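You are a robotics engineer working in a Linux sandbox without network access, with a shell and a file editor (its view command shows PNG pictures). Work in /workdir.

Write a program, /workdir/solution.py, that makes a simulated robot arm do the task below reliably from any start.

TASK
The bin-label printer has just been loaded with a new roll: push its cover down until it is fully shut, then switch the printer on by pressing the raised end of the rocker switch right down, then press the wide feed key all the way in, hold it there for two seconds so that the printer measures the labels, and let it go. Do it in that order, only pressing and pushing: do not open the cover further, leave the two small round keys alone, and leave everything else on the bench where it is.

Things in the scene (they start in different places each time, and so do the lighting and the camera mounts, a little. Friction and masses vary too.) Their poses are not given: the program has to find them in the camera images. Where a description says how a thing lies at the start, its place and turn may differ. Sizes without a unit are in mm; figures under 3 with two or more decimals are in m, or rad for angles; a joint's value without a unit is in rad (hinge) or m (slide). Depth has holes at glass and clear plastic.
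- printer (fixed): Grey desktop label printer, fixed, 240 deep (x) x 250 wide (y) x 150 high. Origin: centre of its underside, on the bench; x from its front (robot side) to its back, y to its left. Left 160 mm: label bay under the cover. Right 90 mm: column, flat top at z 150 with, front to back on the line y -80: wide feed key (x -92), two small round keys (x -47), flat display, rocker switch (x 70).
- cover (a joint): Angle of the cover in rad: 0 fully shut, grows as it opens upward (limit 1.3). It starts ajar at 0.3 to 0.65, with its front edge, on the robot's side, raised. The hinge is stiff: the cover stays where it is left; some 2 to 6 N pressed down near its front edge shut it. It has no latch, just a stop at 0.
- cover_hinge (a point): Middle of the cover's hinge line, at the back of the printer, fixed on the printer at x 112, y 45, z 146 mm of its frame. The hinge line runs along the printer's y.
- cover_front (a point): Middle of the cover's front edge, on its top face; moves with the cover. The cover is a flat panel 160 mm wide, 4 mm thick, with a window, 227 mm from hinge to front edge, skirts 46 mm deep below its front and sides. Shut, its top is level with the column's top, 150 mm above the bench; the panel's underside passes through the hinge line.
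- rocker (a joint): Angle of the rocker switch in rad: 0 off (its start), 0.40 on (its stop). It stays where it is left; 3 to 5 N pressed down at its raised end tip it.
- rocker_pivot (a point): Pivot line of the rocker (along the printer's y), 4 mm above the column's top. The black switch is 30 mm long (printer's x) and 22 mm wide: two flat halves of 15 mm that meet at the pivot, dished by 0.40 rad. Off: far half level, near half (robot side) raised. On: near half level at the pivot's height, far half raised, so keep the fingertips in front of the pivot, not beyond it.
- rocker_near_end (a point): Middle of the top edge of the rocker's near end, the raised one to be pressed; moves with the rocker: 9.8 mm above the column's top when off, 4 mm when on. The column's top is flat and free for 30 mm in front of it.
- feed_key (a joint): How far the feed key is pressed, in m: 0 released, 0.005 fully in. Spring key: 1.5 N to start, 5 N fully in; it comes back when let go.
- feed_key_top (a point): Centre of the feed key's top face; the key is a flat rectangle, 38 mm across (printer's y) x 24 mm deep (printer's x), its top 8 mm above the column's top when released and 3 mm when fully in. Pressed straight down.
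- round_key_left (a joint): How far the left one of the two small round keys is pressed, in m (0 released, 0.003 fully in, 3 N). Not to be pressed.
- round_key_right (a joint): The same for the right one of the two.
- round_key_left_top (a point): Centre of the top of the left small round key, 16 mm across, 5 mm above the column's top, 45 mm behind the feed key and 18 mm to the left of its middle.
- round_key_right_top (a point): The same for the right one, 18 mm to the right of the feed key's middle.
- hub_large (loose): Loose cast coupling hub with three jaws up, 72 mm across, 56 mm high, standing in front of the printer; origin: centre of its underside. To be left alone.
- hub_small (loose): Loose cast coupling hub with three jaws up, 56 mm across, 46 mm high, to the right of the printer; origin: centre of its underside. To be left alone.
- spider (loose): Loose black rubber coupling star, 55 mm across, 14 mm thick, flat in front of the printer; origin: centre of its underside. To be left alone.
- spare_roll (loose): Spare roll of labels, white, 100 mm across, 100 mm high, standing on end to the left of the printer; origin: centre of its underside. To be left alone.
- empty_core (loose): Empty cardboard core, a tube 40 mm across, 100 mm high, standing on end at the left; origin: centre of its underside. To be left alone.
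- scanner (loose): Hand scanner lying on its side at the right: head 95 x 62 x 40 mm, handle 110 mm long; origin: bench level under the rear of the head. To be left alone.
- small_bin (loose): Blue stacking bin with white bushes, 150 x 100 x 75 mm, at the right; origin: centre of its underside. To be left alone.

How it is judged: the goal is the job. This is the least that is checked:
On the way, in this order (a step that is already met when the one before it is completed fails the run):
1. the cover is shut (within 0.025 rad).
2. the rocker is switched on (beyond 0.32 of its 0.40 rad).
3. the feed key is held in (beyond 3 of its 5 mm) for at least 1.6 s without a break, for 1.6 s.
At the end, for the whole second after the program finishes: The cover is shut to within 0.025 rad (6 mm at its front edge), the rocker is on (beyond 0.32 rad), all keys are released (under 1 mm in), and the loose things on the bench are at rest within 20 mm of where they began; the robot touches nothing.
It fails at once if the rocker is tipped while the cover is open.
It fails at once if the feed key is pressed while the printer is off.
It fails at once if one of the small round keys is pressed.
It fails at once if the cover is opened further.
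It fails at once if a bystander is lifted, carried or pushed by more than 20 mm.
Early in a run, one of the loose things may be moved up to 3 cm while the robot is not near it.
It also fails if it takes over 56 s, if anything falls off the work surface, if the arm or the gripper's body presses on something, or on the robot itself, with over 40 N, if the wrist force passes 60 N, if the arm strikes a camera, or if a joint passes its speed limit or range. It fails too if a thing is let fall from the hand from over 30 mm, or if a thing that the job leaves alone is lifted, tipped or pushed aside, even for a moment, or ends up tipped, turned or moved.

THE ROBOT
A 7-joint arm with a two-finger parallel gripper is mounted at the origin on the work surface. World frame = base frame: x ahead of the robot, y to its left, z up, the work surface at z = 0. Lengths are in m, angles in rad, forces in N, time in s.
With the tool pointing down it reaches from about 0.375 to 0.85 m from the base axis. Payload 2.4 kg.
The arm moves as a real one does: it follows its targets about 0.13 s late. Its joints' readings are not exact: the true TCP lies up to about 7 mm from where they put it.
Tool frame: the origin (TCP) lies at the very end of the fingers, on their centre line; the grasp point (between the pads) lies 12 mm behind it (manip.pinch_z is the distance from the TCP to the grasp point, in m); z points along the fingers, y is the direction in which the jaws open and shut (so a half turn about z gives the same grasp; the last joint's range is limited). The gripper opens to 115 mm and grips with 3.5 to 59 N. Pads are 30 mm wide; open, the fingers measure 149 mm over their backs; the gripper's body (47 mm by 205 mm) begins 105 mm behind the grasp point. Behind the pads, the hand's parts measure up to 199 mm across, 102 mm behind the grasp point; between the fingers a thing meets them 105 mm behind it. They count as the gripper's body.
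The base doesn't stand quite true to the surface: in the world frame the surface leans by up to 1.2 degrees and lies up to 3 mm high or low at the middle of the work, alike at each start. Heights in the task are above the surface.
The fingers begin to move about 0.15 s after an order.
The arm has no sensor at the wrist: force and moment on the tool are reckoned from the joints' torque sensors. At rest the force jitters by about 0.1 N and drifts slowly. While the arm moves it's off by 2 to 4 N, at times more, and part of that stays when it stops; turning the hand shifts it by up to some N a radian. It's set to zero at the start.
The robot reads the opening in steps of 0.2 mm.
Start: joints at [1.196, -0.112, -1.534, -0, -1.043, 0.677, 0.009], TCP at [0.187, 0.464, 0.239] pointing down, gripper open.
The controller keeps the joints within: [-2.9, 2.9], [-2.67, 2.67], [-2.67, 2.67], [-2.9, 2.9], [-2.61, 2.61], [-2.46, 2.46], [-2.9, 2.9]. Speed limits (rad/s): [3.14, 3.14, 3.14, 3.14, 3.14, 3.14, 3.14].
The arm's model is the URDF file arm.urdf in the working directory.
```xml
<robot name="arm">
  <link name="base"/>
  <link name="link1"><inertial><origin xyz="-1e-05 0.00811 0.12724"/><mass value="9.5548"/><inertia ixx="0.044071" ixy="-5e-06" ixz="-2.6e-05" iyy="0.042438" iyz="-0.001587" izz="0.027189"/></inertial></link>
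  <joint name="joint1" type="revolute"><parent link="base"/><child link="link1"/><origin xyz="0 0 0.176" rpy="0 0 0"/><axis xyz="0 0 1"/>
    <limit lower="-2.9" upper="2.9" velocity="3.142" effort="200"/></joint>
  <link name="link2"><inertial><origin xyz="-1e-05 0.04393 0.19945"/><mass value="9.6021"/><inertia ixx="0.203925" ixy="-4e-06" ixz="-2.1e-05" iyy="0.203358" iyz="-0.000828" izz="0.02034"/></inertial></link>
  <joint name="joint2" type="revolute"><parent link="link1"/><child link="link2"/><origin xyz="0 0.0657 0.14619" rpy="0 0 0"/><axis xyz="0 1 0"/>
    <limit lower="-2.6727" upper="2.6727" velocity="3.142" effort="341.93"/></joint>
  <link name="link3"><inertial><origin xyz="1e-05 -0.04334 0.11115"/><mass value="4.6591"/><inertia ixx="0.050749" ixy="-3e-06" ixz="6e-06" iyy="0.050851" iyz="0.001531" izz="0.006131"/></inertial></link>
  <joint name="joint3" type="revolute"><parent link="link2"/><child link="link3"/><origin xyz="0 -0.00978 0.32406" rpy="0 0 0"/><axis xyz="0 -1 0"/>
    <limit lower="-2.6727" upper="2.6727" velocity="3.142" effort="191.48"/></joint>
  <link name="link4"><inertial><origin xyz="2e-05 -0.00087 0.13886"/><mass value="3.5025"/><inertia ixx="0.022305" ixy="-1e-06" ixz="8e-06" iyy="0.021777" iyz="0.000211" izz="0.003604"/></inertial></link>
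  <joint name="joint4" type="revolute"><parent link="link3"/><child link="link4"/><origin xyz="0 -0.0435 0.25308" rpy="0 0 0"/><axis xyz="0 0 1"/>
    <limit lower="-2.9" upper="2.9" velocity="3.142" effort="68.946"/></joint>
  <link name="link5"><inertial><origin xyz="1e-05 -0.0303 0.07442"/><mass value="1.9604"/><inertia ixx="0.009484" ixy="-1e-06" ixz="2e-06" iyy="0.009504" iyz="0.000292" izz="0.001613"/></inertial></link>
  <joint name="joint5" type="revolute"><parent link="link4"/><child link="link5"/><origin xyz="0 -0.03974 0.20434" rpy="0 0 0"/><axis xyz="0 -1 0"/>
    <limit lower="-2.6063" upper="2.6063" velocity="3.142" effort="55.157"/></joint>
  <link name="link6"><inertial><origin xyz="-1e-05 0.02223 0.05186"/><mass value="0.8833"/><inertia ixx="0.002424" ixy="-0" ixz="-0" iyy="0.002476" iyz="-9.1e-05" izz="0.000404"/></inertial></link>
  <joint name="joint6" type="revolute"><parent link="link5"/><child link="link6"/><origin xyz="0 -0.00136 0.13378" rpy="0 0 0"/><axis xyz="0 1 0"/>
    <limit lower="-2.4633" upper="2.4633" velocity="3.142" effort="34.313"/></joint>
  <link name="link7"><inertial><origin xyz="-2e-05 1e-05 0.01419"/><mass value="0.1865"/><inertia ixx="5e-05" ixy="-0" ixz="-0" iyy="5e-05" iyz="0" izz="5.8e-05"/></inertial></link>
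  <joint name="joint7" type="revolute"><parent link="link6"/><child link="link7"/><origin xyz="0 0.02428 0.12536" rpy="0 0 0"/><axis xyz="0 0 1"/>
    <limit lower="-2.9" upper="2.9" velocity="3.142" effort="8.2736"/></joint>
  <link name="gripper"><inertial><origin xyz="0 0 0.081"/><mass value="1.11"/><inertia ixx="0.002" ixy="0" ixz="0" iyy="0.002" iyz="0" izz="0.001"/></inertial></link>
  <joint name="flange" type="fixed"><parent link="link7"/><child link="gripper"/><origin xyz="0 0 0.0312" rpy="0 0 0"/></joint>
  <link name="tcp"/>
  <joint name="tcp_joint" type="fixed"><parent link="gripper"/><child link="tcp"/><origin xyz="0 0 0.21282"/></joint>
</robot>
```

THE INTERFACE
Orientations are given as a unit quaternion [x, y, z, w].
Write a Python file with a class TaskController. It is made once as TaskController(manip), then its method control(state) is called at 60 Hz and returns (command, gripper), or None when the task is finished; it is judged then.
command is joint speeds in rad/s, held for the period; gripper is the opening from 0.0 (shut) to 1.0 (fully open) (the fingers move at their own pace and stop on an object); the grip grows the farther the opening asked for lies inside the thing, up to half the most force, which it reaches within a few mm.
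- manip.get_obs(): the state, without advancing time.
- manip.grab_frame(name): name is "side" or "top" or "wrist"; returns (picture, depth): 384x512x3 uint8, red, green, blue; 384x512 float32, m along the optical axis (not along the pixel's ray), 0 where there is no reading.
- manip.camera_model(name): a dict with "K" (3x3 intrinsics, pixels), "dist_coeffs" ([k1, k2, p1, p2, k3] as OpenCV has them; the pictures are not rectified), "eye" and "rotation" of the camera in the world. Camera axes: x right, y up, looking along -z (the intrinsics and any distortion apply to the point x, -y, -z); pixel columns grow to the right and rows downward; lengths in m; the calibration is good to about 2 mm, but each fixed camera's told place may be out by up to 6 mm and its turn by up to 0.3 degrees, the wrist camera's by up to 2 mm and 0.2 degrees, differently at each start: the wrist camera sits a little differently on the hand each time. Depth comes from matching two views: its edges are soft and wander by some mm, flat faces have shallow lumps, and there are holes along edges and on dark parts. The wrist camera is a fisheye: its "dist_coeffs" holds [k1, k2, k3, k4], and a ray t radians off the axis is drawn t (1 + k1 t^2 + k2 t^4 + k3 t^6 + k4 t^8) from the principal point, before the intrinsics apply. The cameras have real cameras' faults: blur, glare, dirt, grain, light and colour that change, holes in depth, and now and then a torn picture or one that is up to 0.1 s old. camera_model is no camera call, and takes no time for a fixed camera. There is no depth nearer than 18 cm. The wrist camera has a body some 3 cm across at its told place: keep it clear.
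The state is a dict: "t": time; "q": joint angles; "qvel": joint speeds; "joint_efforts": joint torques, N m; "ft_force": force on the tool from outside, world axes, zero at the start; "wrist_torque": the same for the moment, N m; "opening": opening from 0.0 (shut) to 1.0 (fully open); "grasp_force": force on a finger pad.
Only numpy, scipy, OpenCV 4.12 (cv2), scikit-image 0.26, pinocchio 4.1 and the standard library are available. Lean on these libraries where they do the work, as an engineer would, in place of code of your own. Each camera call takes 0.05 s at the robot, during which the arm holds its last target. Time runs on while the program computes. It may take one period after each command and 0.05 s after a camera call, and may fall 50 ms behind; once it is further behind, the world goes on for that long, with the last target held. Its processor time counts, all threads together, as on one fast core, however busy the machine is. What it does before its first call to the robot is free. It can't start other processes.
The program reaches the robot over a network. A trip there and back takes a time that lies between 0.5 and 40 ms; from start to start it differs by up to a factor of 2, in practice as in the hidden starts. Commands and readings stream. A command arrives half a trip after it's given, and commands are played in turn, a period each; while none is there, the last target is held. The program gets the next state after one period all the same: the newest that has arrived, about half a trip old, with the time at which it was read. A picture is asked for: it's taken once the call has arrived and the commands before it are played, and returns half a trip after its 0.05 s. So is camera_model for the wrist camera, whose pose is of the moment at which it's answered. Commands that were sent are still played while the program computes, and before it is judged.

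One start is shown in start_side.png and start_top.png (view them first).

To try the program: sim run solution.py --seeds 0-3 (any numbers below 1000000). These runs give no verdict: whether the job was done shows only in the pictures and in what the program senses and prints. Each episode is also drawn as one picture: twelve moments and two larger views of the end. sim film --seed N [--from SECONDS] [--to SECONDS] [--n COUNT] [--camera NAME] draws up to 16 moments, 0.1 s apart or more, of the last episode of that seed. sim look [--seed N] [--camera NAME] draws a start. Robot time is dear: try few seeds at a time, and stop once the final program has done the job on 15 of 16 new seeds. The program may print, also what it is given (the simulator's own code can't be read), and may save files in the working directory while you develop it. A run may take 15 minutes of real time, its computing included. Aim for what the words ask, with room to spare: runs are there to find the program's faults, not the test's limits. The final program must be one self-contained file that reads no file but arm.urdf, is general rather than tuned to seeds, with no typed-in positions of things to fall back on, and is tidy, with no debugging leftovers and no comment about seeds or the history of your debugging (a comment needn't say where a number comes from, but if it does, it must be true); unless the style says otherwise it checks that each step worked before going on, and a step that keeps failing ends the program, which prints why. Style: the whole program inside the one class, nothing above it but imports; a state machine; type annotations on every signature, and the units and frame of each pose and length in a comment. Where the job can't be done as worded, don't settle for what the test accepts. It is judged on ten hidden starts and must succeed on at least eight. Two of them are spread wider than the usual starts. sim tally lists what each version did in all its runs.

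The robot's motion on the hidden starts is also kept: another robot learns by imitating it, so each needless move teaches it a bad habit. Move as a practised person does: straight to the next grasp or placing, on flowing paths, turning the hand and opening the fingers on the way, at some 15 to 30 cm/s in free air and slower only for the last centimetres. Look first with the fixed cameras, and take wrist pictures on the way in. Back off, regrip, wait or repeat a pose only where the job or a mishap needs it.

View /workdir/start_side.png

View /workdir/start_top.png

```bash
cd /workdir; ls -la; sim --help; sim run --help; sim look --help; sim film --help; nproc; python --version
```

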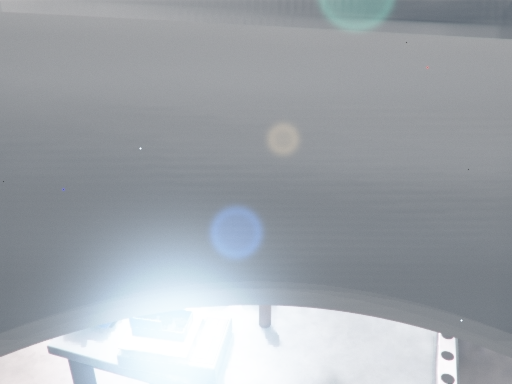

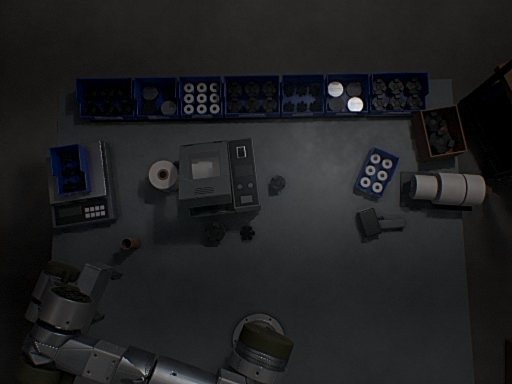

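```text
total 432
drwxr-xr-x  3 agent agent   4096 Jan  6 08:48 .
drwxr-xr-x 23 root  root    4096 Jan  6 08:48 ..
-rw-r--r--  1 agent agent   3492 Jan  1  1970 arm.urdf
drwxr-xr-x  2 agent agent   4096 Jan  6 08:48 pics
-rw-r--r--  1 agent agent 185730 Jan  1  1970 start_side.png
-rw-r--r--  1 agent agent 237259 Jan  1  1970 start_top.png
usage: sim [-h] {run,look,film,tally} ...

positional arguments:
  {run,look,film,tally}

options:
  -h, --help            show this help message and exit
usage: sim run [-h] [--seeds SEEDS] [--film] program

positional arguments:
  program

options:
  -h, --help     show this help message and exit
  --seeds SEEDS
  --film
usage: sim look [-h] [--seed SEED] [--camera CAMERA]

options:
  -h, --help       show this help message and exit
  --seed SEED
  --camera CAMERA
usage: sim film [-h] [--seed SEED] [--from START] [--to STOP] [--n N]
                [--camera CAMERA]

options:
  -h, --help       show this help message and exit
  --seed SEED
  --from START
  --to STOP
  --n N
  --camera CAMERA
4
Python 3.13.15
```

```bash
cd /workdir; ls pics; cat arm.urdf | head -5; for s in 1 2; do for c in side top wrist; do sim look --seed $s --camera $c; done; done; sim tally; python -c "import matplotlib; print('mpl')"; python -c "import mujoco"
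```

```text
<robot name="arm">
  <link name="base"/>
  <link name="link1"><inertial><origin xyz="-1e-05 0.00811 0.12724"/><mass value="9.5548"/><inertia ixx="0.044071" ixy="-5e-06" ixz="-2.6e-05" iyy="0.042438" iyz="-0.001587" izz="0.027189"/></inertial></link>
  <joint name="joint1" type="revolute"><parent link="base"/><child link="link1"/><origin xyz="0 0 0.176" rpy="0 0 0"/><axis xyz="0 0 1"/>
    <limit lower="-2.9" upper="2.9" velocity="3.142" effort="200"/></joint>
picture: /workdir/pics/look_1.png
picture: /workdir/pics/look_2.png
picture: /workdir/pics/look_3.png
picture: /workdir/pics/look_4.png
picture: /workdir/pics/look_5.png
picture: /workdir/pics/look_6.png
no runs yet
Traceback (most recent call last):
  File "<string>", line 1, in <module>
    import matplotlib; print('mpl')
    ^^^^^^^^^^^^^^^^^
ModuleNotFoundError: No module named 'matplotlib'
```

```bash
cd /workdir; python -c "
import cv2,numpy as np
im=[cv2.imread(f'pics/look_{i}.png') for i in range(1,7)]
print([i.shape for i in im])
cv2.imwrite('m.png',np.vstack([np.hstack(im[:3]),np.hstack(im[3:])]))"
```

View /workdir/m.png

```text
[(384, 512, 3), (384, 512, 3), (384, 512, 3), (384, 512, 3), (384, 512, 3), (384, 512, 3)]
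```

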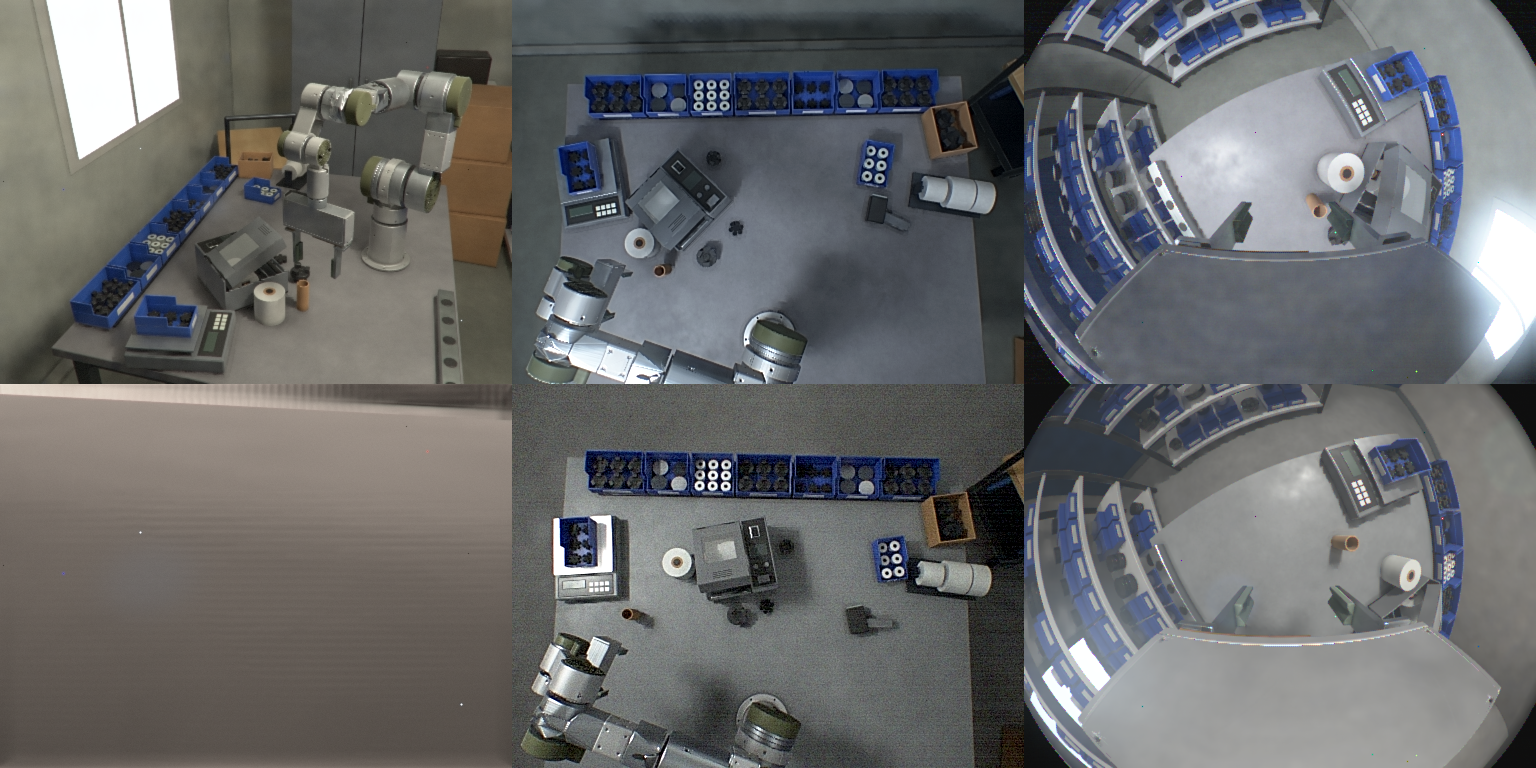

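```bash
cd /workdir; mkdir -p data; cat > cap.py <<'E'
import numpy as np, pickle, time, glob
class TaskController:
    def __init__(s, manip):
        s.m=manip; s.n=0
    def control(s, st):
        d={'st':st}
        for c in ('top','side','wrist'):
            d[c]=[s.m.grab_frame(c) for _ in range(3 if c=='top' else 1)]; d[c+'_m']=s.m.camera_model(c)
        n=len(glob.glob('data/cap_*'))
        pickle.dump(d,open(f'data/cap_{n:02d}.pkl','wb'))
        if n==0: print(st,d['top_m'],d['side_m'],d['wrist_m'],[a for a in dir(s.m) if not a.startswith('_')], s.m.pinch_z)
        print(n)
        return None
E
time sim run cap.py --seeds 0-11; ls data
```

```text
seed 0: ran (1.57 s)
  peaks (forces smoothed over 0.04 s; joint_speed as a share of its limit): {'wrist_N': 1.13, 'joint_speed': 0.01}
  printed:
    2
seed 1: ran (1.57 s)
  peaks (forces smoothed over 0.04 s; joint_speed as a share of its limit): {'wrist_N': 1.13, 'joint_speed': 0.01}
  printed:
    1
seed 2: ran (1.57 s)
  peaks (forces smoothed over 0.04 s; joint_speed as a share of its limit): {'wrist_N': 1.13, 'joint_speed': 0.01}
  printed:
    {'t': 0.0, 'q': array([ 1.19573012e+00, -1.06612270e-01, -1.54428317e+00,  1.36572527e-03,
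           -1.04532247e+00,  6.76733231e-01,  8.80280833e-03]), 'qvel': array([-0.00214897,  0.02039033, -0.02641989,  0.00272764, -0.00988381,
            0.0057796 ,  0.00045187]), 'joint_efforts': array([ 1.97048354e-01, -3.40362097e+01,  3.89871092e+01, -1.71026105e+00,
            2.69038773e+00,  1.31341944e-01, -9.03491540e-03]), 'ft_force': array([0., 0., 0.]), 'wrist_torque': array([ 0.00051066,  0.00266417, -0.00145101]), 'grasp_force': 0.0, 'opening': 1.000468262226847} {'K': array([[427.704,   0.   , 255.5  ],
           [  0.   , 427.704, 191.5  ],
           [  0.   ,   0.   ,   1.   ]]), 'dist_coeffs': array([0., 0., 0., 0., 0.]), 'eye': array([0.31295205, 0.02813816, 1.55787324]), 'rotation': array([ 0.03750395, -0.05570789, -0.69979575,  0.71117929])} {'K': array([[491.62666667,   0.        , 260.72666667],
           [  0.        , 491.62666667, 203.44666667],
           [  0.        ,   0.        ,   1.        ]]), 'dist_coeffs': array([-0.0057,  0.    ,  0.    ,  0.    ,  0.    ]), 'eye': array([-0.02308635,  1.6549155 ,  1.07617914]), 'rotation': array([-0.08112597,  0.51424605,  0.84366232, -0.13116198])} {'K': array([[138.37333333,   0.        , 255.5       ],
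           [  0.        , 138.37333333, 191.5       ],
           [  0.        ,   0.        ,   1.        ]]), 'dist_coeffs': array([ 0.1158, -0.0274,  0.    ,  0.    ]), 'eye': array([0.19963233, 0.53993165, 0.42058121]), 'rotation': array([-0.13544871,  0.02732133, -0.18854395,  0.97229541])} ['PlanningError', 'camera_model', 'get_obs', 'grab_frame', 'pinch_z'] 0.0115
    0
seed 3: ran (1.57 s)
  peaks (forces smoothed over 0.04 s; joint_speed as a share of its limit): {'wrist_N': 1.13, 'joint_speed': 0.01}
  printed:
    3
seed 4: ran (1.57 s)
  peaks (forces smoothed over 0.04 s; joint_speed as a share of its limit): {'wrist_N': 1.13, 'joint_speed': 0.01}
  printed:
    5
seed 5: ran (1.57 s)
  peaks (forces smoothed over 0.04 s; joint_speed as a share of its limit): {'wrist_N': 1.13, 'joint_speed': 0.01}
  printed:
    4
seed 6: ran (1.57 s)
  peaks (forces smoothed over 0.04 s; joint_speed as a share of its limit): {'wrist_N': 1.13, 'joint_speed': 0.01}
  printed:
    6
seed 7: ran (1.57 s)
  peaks (forces smoothed over 0.04 s; joint_speed as a share of its limit): {'wrist_N': 1.13, 'joint_speed': 0.01}
  printed:
    7
seed 8: ran (1.57 s)
  peaks (forces smoothed over 0.04 s; joint_speed as a share of its limit): {'wrist_N': 1.13, 'joint_speed': 0.01}
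  printed:
    8
seed 9: ran (1.57 s)
  peaks (forces smoothed over 0.04 s; joint_speed as a share of its limit): {'wrist_N': 1.13, 'joint_speed': 0.01}
  printed:
    9
seed 10: ran (1.57 s)
  peaks (forces smoothed over 0.04 s; joint_speed as a share of its limit): {'wrist_N': 1.13, 'joint_speed': 0.01}
  printed:
    10
seed 11: ran (1.57 s)
  peaks (forces smoothed over 0.04 s; joint_speed as a share of its limit): {'wrist_N': 1.13, 'joint_speed': 0.01}
  printed:
    11
12 run
cap_00.pkl
cap_01.pkl
cap_02.pkl
cap_03.pkl
cap_04.pkl
cap_05.pkl
cap_06.pkl
cap_07.pkl
cap_08.pkl
cap_09.pkl
cap_10.pkl
cap_11.pkl

real	0m52.826s
user	0m0.058s
sys	0m0.024s
```

```bash
cd /workdir; cat > v.py <<'E'
import pickle,cv2,numpy as np
from scipy.spatial.transform import Rotation as Ro
rows=[]
for n in range(12):
    d=pickle.load(open(f'data/cap_{n:02d}.pkl','rb'))
    im,z=d['top'][0]; m=d['top_m']; K=m['K']
    v,u=np.mgrid[:384,:512]
    P=np.stack([(u-K[0,2])/K[0,0]*z,-(v-K[1,2])/K[1,1]*z,-z],-1)@Ro.from_quat(m['rotation']).as_matrix().T+m['eye']
    h=cv2.applyColorMap(np.clip((P[...,2]+.02)/.32*255,0,255).astype(np.uint8),cv2.COLORMAP_TURBO); h[z==0]=0
    sl=np.s_[100:270,90:350]
    g=(255*(im[sl][...,::-1]/255.)**.7).astype(np.uint8)
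    rows.append(cv2.resize(np.hstack([g,h[sl]]),None,fx=1.5,fy=1.5,interpolation=cv2.INTER_NEAREST))
    print(n,m['eye'],m['K'][0,0],m['dist_coeffs'],(d['side'][0][1]>0.5).mean())
cv2.imwrite('m.png',np.vstack([np.hstack(rows[i:i+2]) for i in range(0,12,2)]))
E
python v.py
```

View /workdir/m.png

```text
0 [0.31295205 0.02813816 1.55787324] 427.704 [0. 0. 0. 0. 0.] 0.0
1 [0.30155809 0.01116103 1.5525574 ] 427.704 [0. 0. 0. 0. 0.] 0.7713165283203125
2 [3.19204057e-01 5.02323980e-04 1.53165884e+00] 427.704 [0. 0. 0. 0. 0.] 0.7123311360677084
3 [0.32597518 0.01134396 1.55893945] 427.704 [0. 0. 0. 0. 0.] 0.756378173828125
4 [0.31157094 0.02296746 1.54363715] 427.704 [0. 0. 0. 0. 0.] 0.7452850341796875
5 [ 0.30259135 -0.00192783  1.55600701] 427.704 [0. 0. 0. 0. 0.] 0.328277587890625
6 [ 0.33872053 -0.00301986  1.54633395] 427.704 [0. 0. 0. 0. 0.] 0.7218424479166666
7 [0.29846094 0.00166834 1.53659148] 427.704 [0. 0. 0. 0. 0.] 0.7339833577473959
8 [0.33353788 0.01960836 1.54861144] 427.704 [0. 0. 0. 0. 0.] 0.0
9 [0.31189248 0.01048484 1.55732124] 427.704 [0. 0. 0. 0. 0.] 0.5189259847005209
10 [3.38295278e-01 1.48637926e-03 1.56312628e+00] 427.704 [0. 0. 0. 0. 0.] 0.0
11 [0.30844903 0.00306186 1.56319152] 427.704 [0. 0. 0. 0. 0.] 0.0
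```

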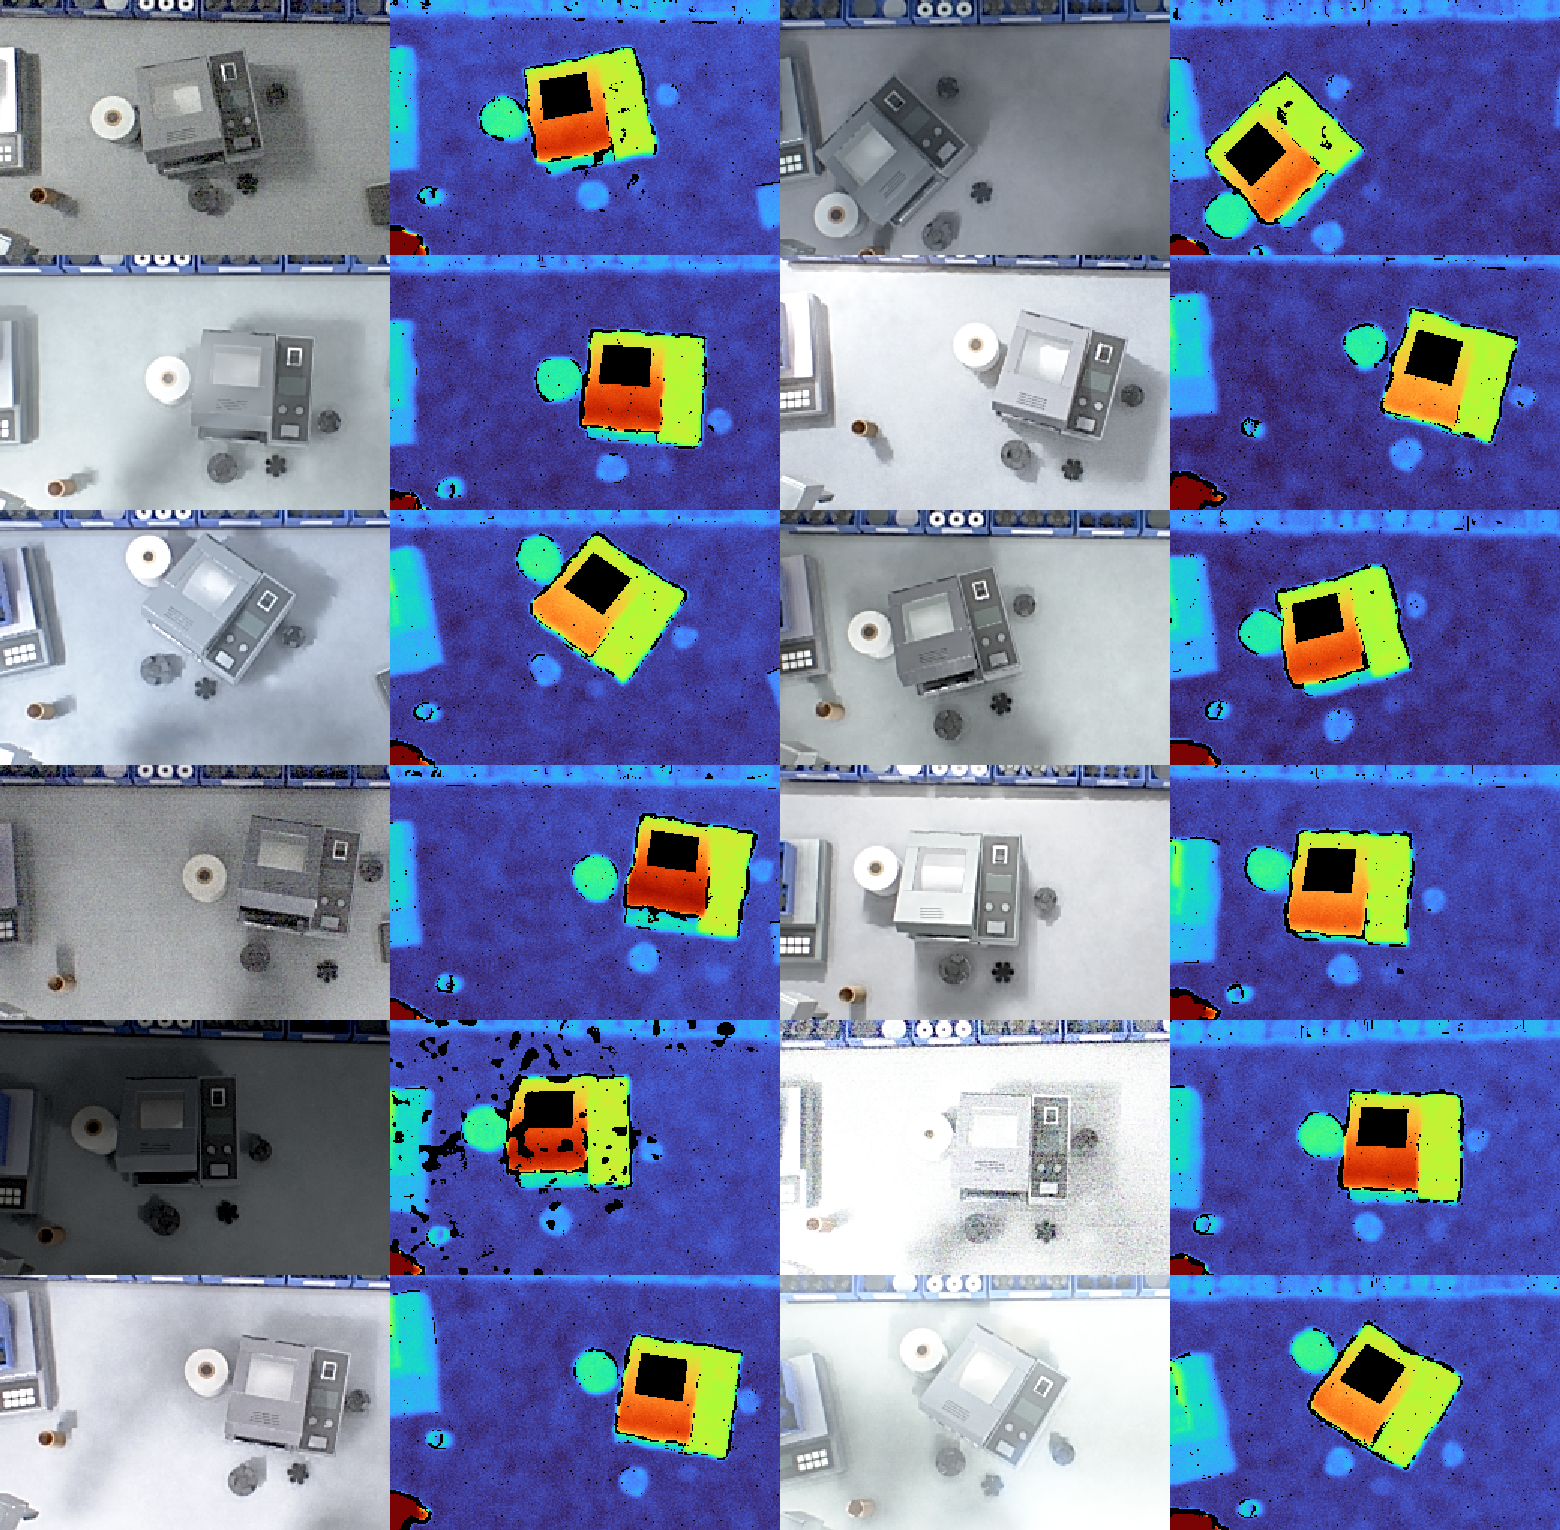

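```bash
cd /workdir; cat > fit.py <<'E'
import pickle,cv2,numpy as np,time,pinocchio as pin
from scipy.spatial.transform import Rotation as Ro
from scipy.optimize import least_squares
from scipy.special import expit
np.set_printoptions(precision=4,suppress=True,linewidth=150)
M=pin.buildModelFromUrdf('arm.urdf');D=M.createData();F=M.getFrameId('tcp')
def fk(q):
    pin.framesForwardKinematics(M,D,q);return D.oMf[F].copy()
def hm(p,xy):
    c,s=np.cos(p[2]),np.sin(p[2]);d=xy-p[:2];x=c*d[:,0]+s*d[:,1];y=-s*d[:,0]+c*d[:,1]
    box=lambda v,a,b:expit((v-a)/.002)*expit((b-v)/.002)
    col=box(x,-.12,.12)*box(y,-.125,-.035)*(.03+p[4])
    cov=box(x,.112-.227*np.cos(p[3]),.12)*box(y,-.035,.125)*(.03+p[4]+np.maximum(.112-x,0)*np.tan(p[3]))
    return .12+col+cov
if __name__=='__main__':
  for n in range(12):
    d=pickle.load(open(f'data/cap_{n:02d}.pkl','rb'))
    t0=time.time()
    m=d['top_m']; K=m['K']
    zs=np.sort([f[1] for f in d['top']],0); cnt=(zs>0).sum(0); z=np.where(cnt==3,zs[1],zs[2])
    v,u=np.mgrid[:384,:512]
    P=np.stack([(u-K[0,2])/K[0,0]*z,-(v-K[1,2])/K[1,1]*z,-z],-1)@Ro.from_quat(m['rotation']).as_matrix().T+m['eye']
    Q=P[::4,::4][z[::4,::4]>0];Q=Q[(abs(Q[:,2])<.04)&(Q[:,0]>.2)&(Q[:,0]<.85)&(abs(Q[:,1])<.6)]
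    A=np.c_[Q[:,:2],np.ones(len(Q))];k=np.ones(len(Q),bool)
    for tol in(.015,.008,.005,.005):
        c=np.linalg.lstsq(A[k],Q[k,2],rcond=None)[0];k=abs(A@c-Q[:,2])<tol
    h=P[...,2]-P[...,:2]@c[:2]-c[2]
    mask=((h>.125)&(h<.31)&(z>0)&(P[...,0]>.25)).astype(np.uint8)
    nn,lab,st,_=cv2.connectedComponentsWithStats(cv2.morphologyEx(mask,cv2.MORPH_OPEN,np.ones((3,3))))
    i=1+np.argmax(st[1:,4]);(cx,cy),wh,ang=cv2.minAreaRect(P[lab==i][:,:2].astype(np.float32))
    k=(z>0)&(np.hypot(P[...,0]-cx,P[...,1]-cy)<.2)&(h<.31)
    xy=P[k][::3,:2];hh=np.maximum(h[k][::3],.12)
    p0=min(([cx,cy,np.radians(ang)+j*np.pi/2,a,0] for j in range(4) for a in(.3,.45,.6)),key=lambda p:np.abs(hm(np.array(p),xy)-hh).mean())
    r=least_squares(lambda p:hm(p,xy)-hh,p0,loss='cauchy',f_scale=.005,x_scale=[1,1,8,8,1],max_nfev=30)
    r.x[2]=(r.x[2]+np.pi)%(2*np.pi)-np.pi
    T=fk(d['st']['q']);w=d['wrist_m']
    print(n,'plane',c,'fit',r.x,np.array(wh),'inl',(abs(r.fun)<.008).mean().round(2),sorted(st[1:,4])[-3:],round(time.time()-t0,2))
    print('     cam',T.rotation.T@(w['eye']-T.translation),Ro.from_matrix(T.rotation.T@Ro.from_quat(w['rotation']).as_matrix()).as_euler('xyz'))
  print(T)
E
python fit.py
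```

```text
0 plane [ 0.0106 -0.0032 -0.0012] fit [0.5583 0.1055 0.2355 0.5101 0.0016] [0.2381 0.267 ] inl 0.89 [np.int32(76), np.int32(110), np.int32(4083)] 0.27
     cam [-0.0779  0.0167 -0.192 ] [ 2.8825 -0.0009 -1.5711]
1 plane [ 0.0077  0.0017 -0.0056] fit [0.4735 0.3113 0.816  0.411  0.0006] [0.2461 0.2719] inl 0.9 [np.int32(15), np.int32(374), np.int32(4293)] 0.16
     cam [-0.0778  0.0167 -0.1919] [ 2.8823 -0.0009 -1.5711]
2 plane [ 0.0066 -0.0034 -0.005 ] fit [ 0.5062 -0.0218 -0.0565  0.591   0.0038] [0.2624 0.2391] inl 0.9 [np.int32(40), np.int32(425), np.int32(4241)] 0.22
     cam [-0.0778  0.0167 -0.1919] [ 2.8823 -0.0009 -1.5712]
3 plane [ 0.0058 -0.0073 -0.0055] fit [ 0.5128 -0.0496 -0.2065  0.3385  0.002 ] [0.2563 0.2402] inl 0.92 [np.int32(162), np.int32(213), np.int32(4147)] 0.31
     cam [-0.0778  0.0167 -0.1919] [ 2.8823 -0.0009 -1.5711]
4 plane [ 0.0088 -0.0037 -0.0045] fit [ 0.5775  0.0654 -0.6071  0.3215  0.0009] [0.2628 0.2428] inl 0.91 [np.int32(12), np.int32(270), np.int32(4294)] 0.2
     cam [-0.0778  0.0167 -0.192 ] [ 2.8825 -0.0009 -1.5711]
5 plane [ 0.0052 -0.0042 -0.0064] fit [0.5363 0.1828 0.3338 0.5186 0.0015] [0.243  0.2649] inl 0.88 [np.int32(15), np.int32(342), np.int32(4080)] 0.22
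     cam [-0.0778  0.0167 -0.1919] [ 2.8823 -0.0009 -1.5711]
6 plane [ 0.0085 -0.0093 -0.0018] fit [ 0.5616 -0.121  -0.0967  0.6375  0.0025] [0.259  0.2377] inl 0.88 [np.int32(111), np.int32(200), np.int32(3954)] 0.21
     cam [-0.0778  0.0167 -0.1919] [ 2.8823 -0.0009 -1.5712]
7 plane [ 0.0113 -0.0053 -0.004 ] fit [0.5208 0.1651 0.0212 0.4166 0.0007] [0.2644 0.2354] inl 0.9 [np.int32(45), np.int32(222), np.int32(4246)] 0.22
     cam [-0.0778  0.0167 -0.1919] [ 2.8823 -0.0009 -1.5712]
8 plane [ 0.0079 -0.0036  0.0004] fit [0.5455 0.1348 0.071  0.6147 0.0029] [0.2381 0.2694] inl 0.89 [np.int32(18), np.int32(342), np.int32(4193)] 0.25
     cam [-0.0779  0.0167 -0.192 ] [ 2.8825 -0.0008 -1.5711]
9 plane [ 0.007  -0.0053  0.0004] fit [ 0.5272  0.0353 -0.0214  0.5527  0.0022] [0.2539 0.2359] inl 0.9 [np.int32(102), np.int32(123), np.int32(4062)] 0.19
     cam [-0.0778  0.0167 -0.1919] [ 2.8823 -0.0009 -1.5711]
10 plane [ 0.0067 -0.0009 -0.0036] fit [ 0.509  -0.0957 -0.1111  0.4802  0.0019] [0.2576 0.2388] inl 0.91 [np.int32(107), np.int32(151), np.int32(4062)] 0.28
     cam [-0.0778  0.0167 -0.192 ] [ 2.8825 -0.0008 -1.5711]
11 plane [ 0.0039 -0.0048  0.0004] fit [ 0.5268  0.0936 -0.5416  0.351   0.002 ] [0.27   0.2417] inl 0.91 [np.int32(157), np.int32(166), np.int32(4263)] 0.29
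     cam [-0.0778  0.0167 -0.192 ] [ 2.8825 -0.0009 -1.5711]
  R =
   -0.37426    -0.92729 -0.00788422
  -0.927146    0.374342  -0.0163839
   0.018144  0.00117798   -0.999835
  p = 0.184485 0.458349 0.229979
```

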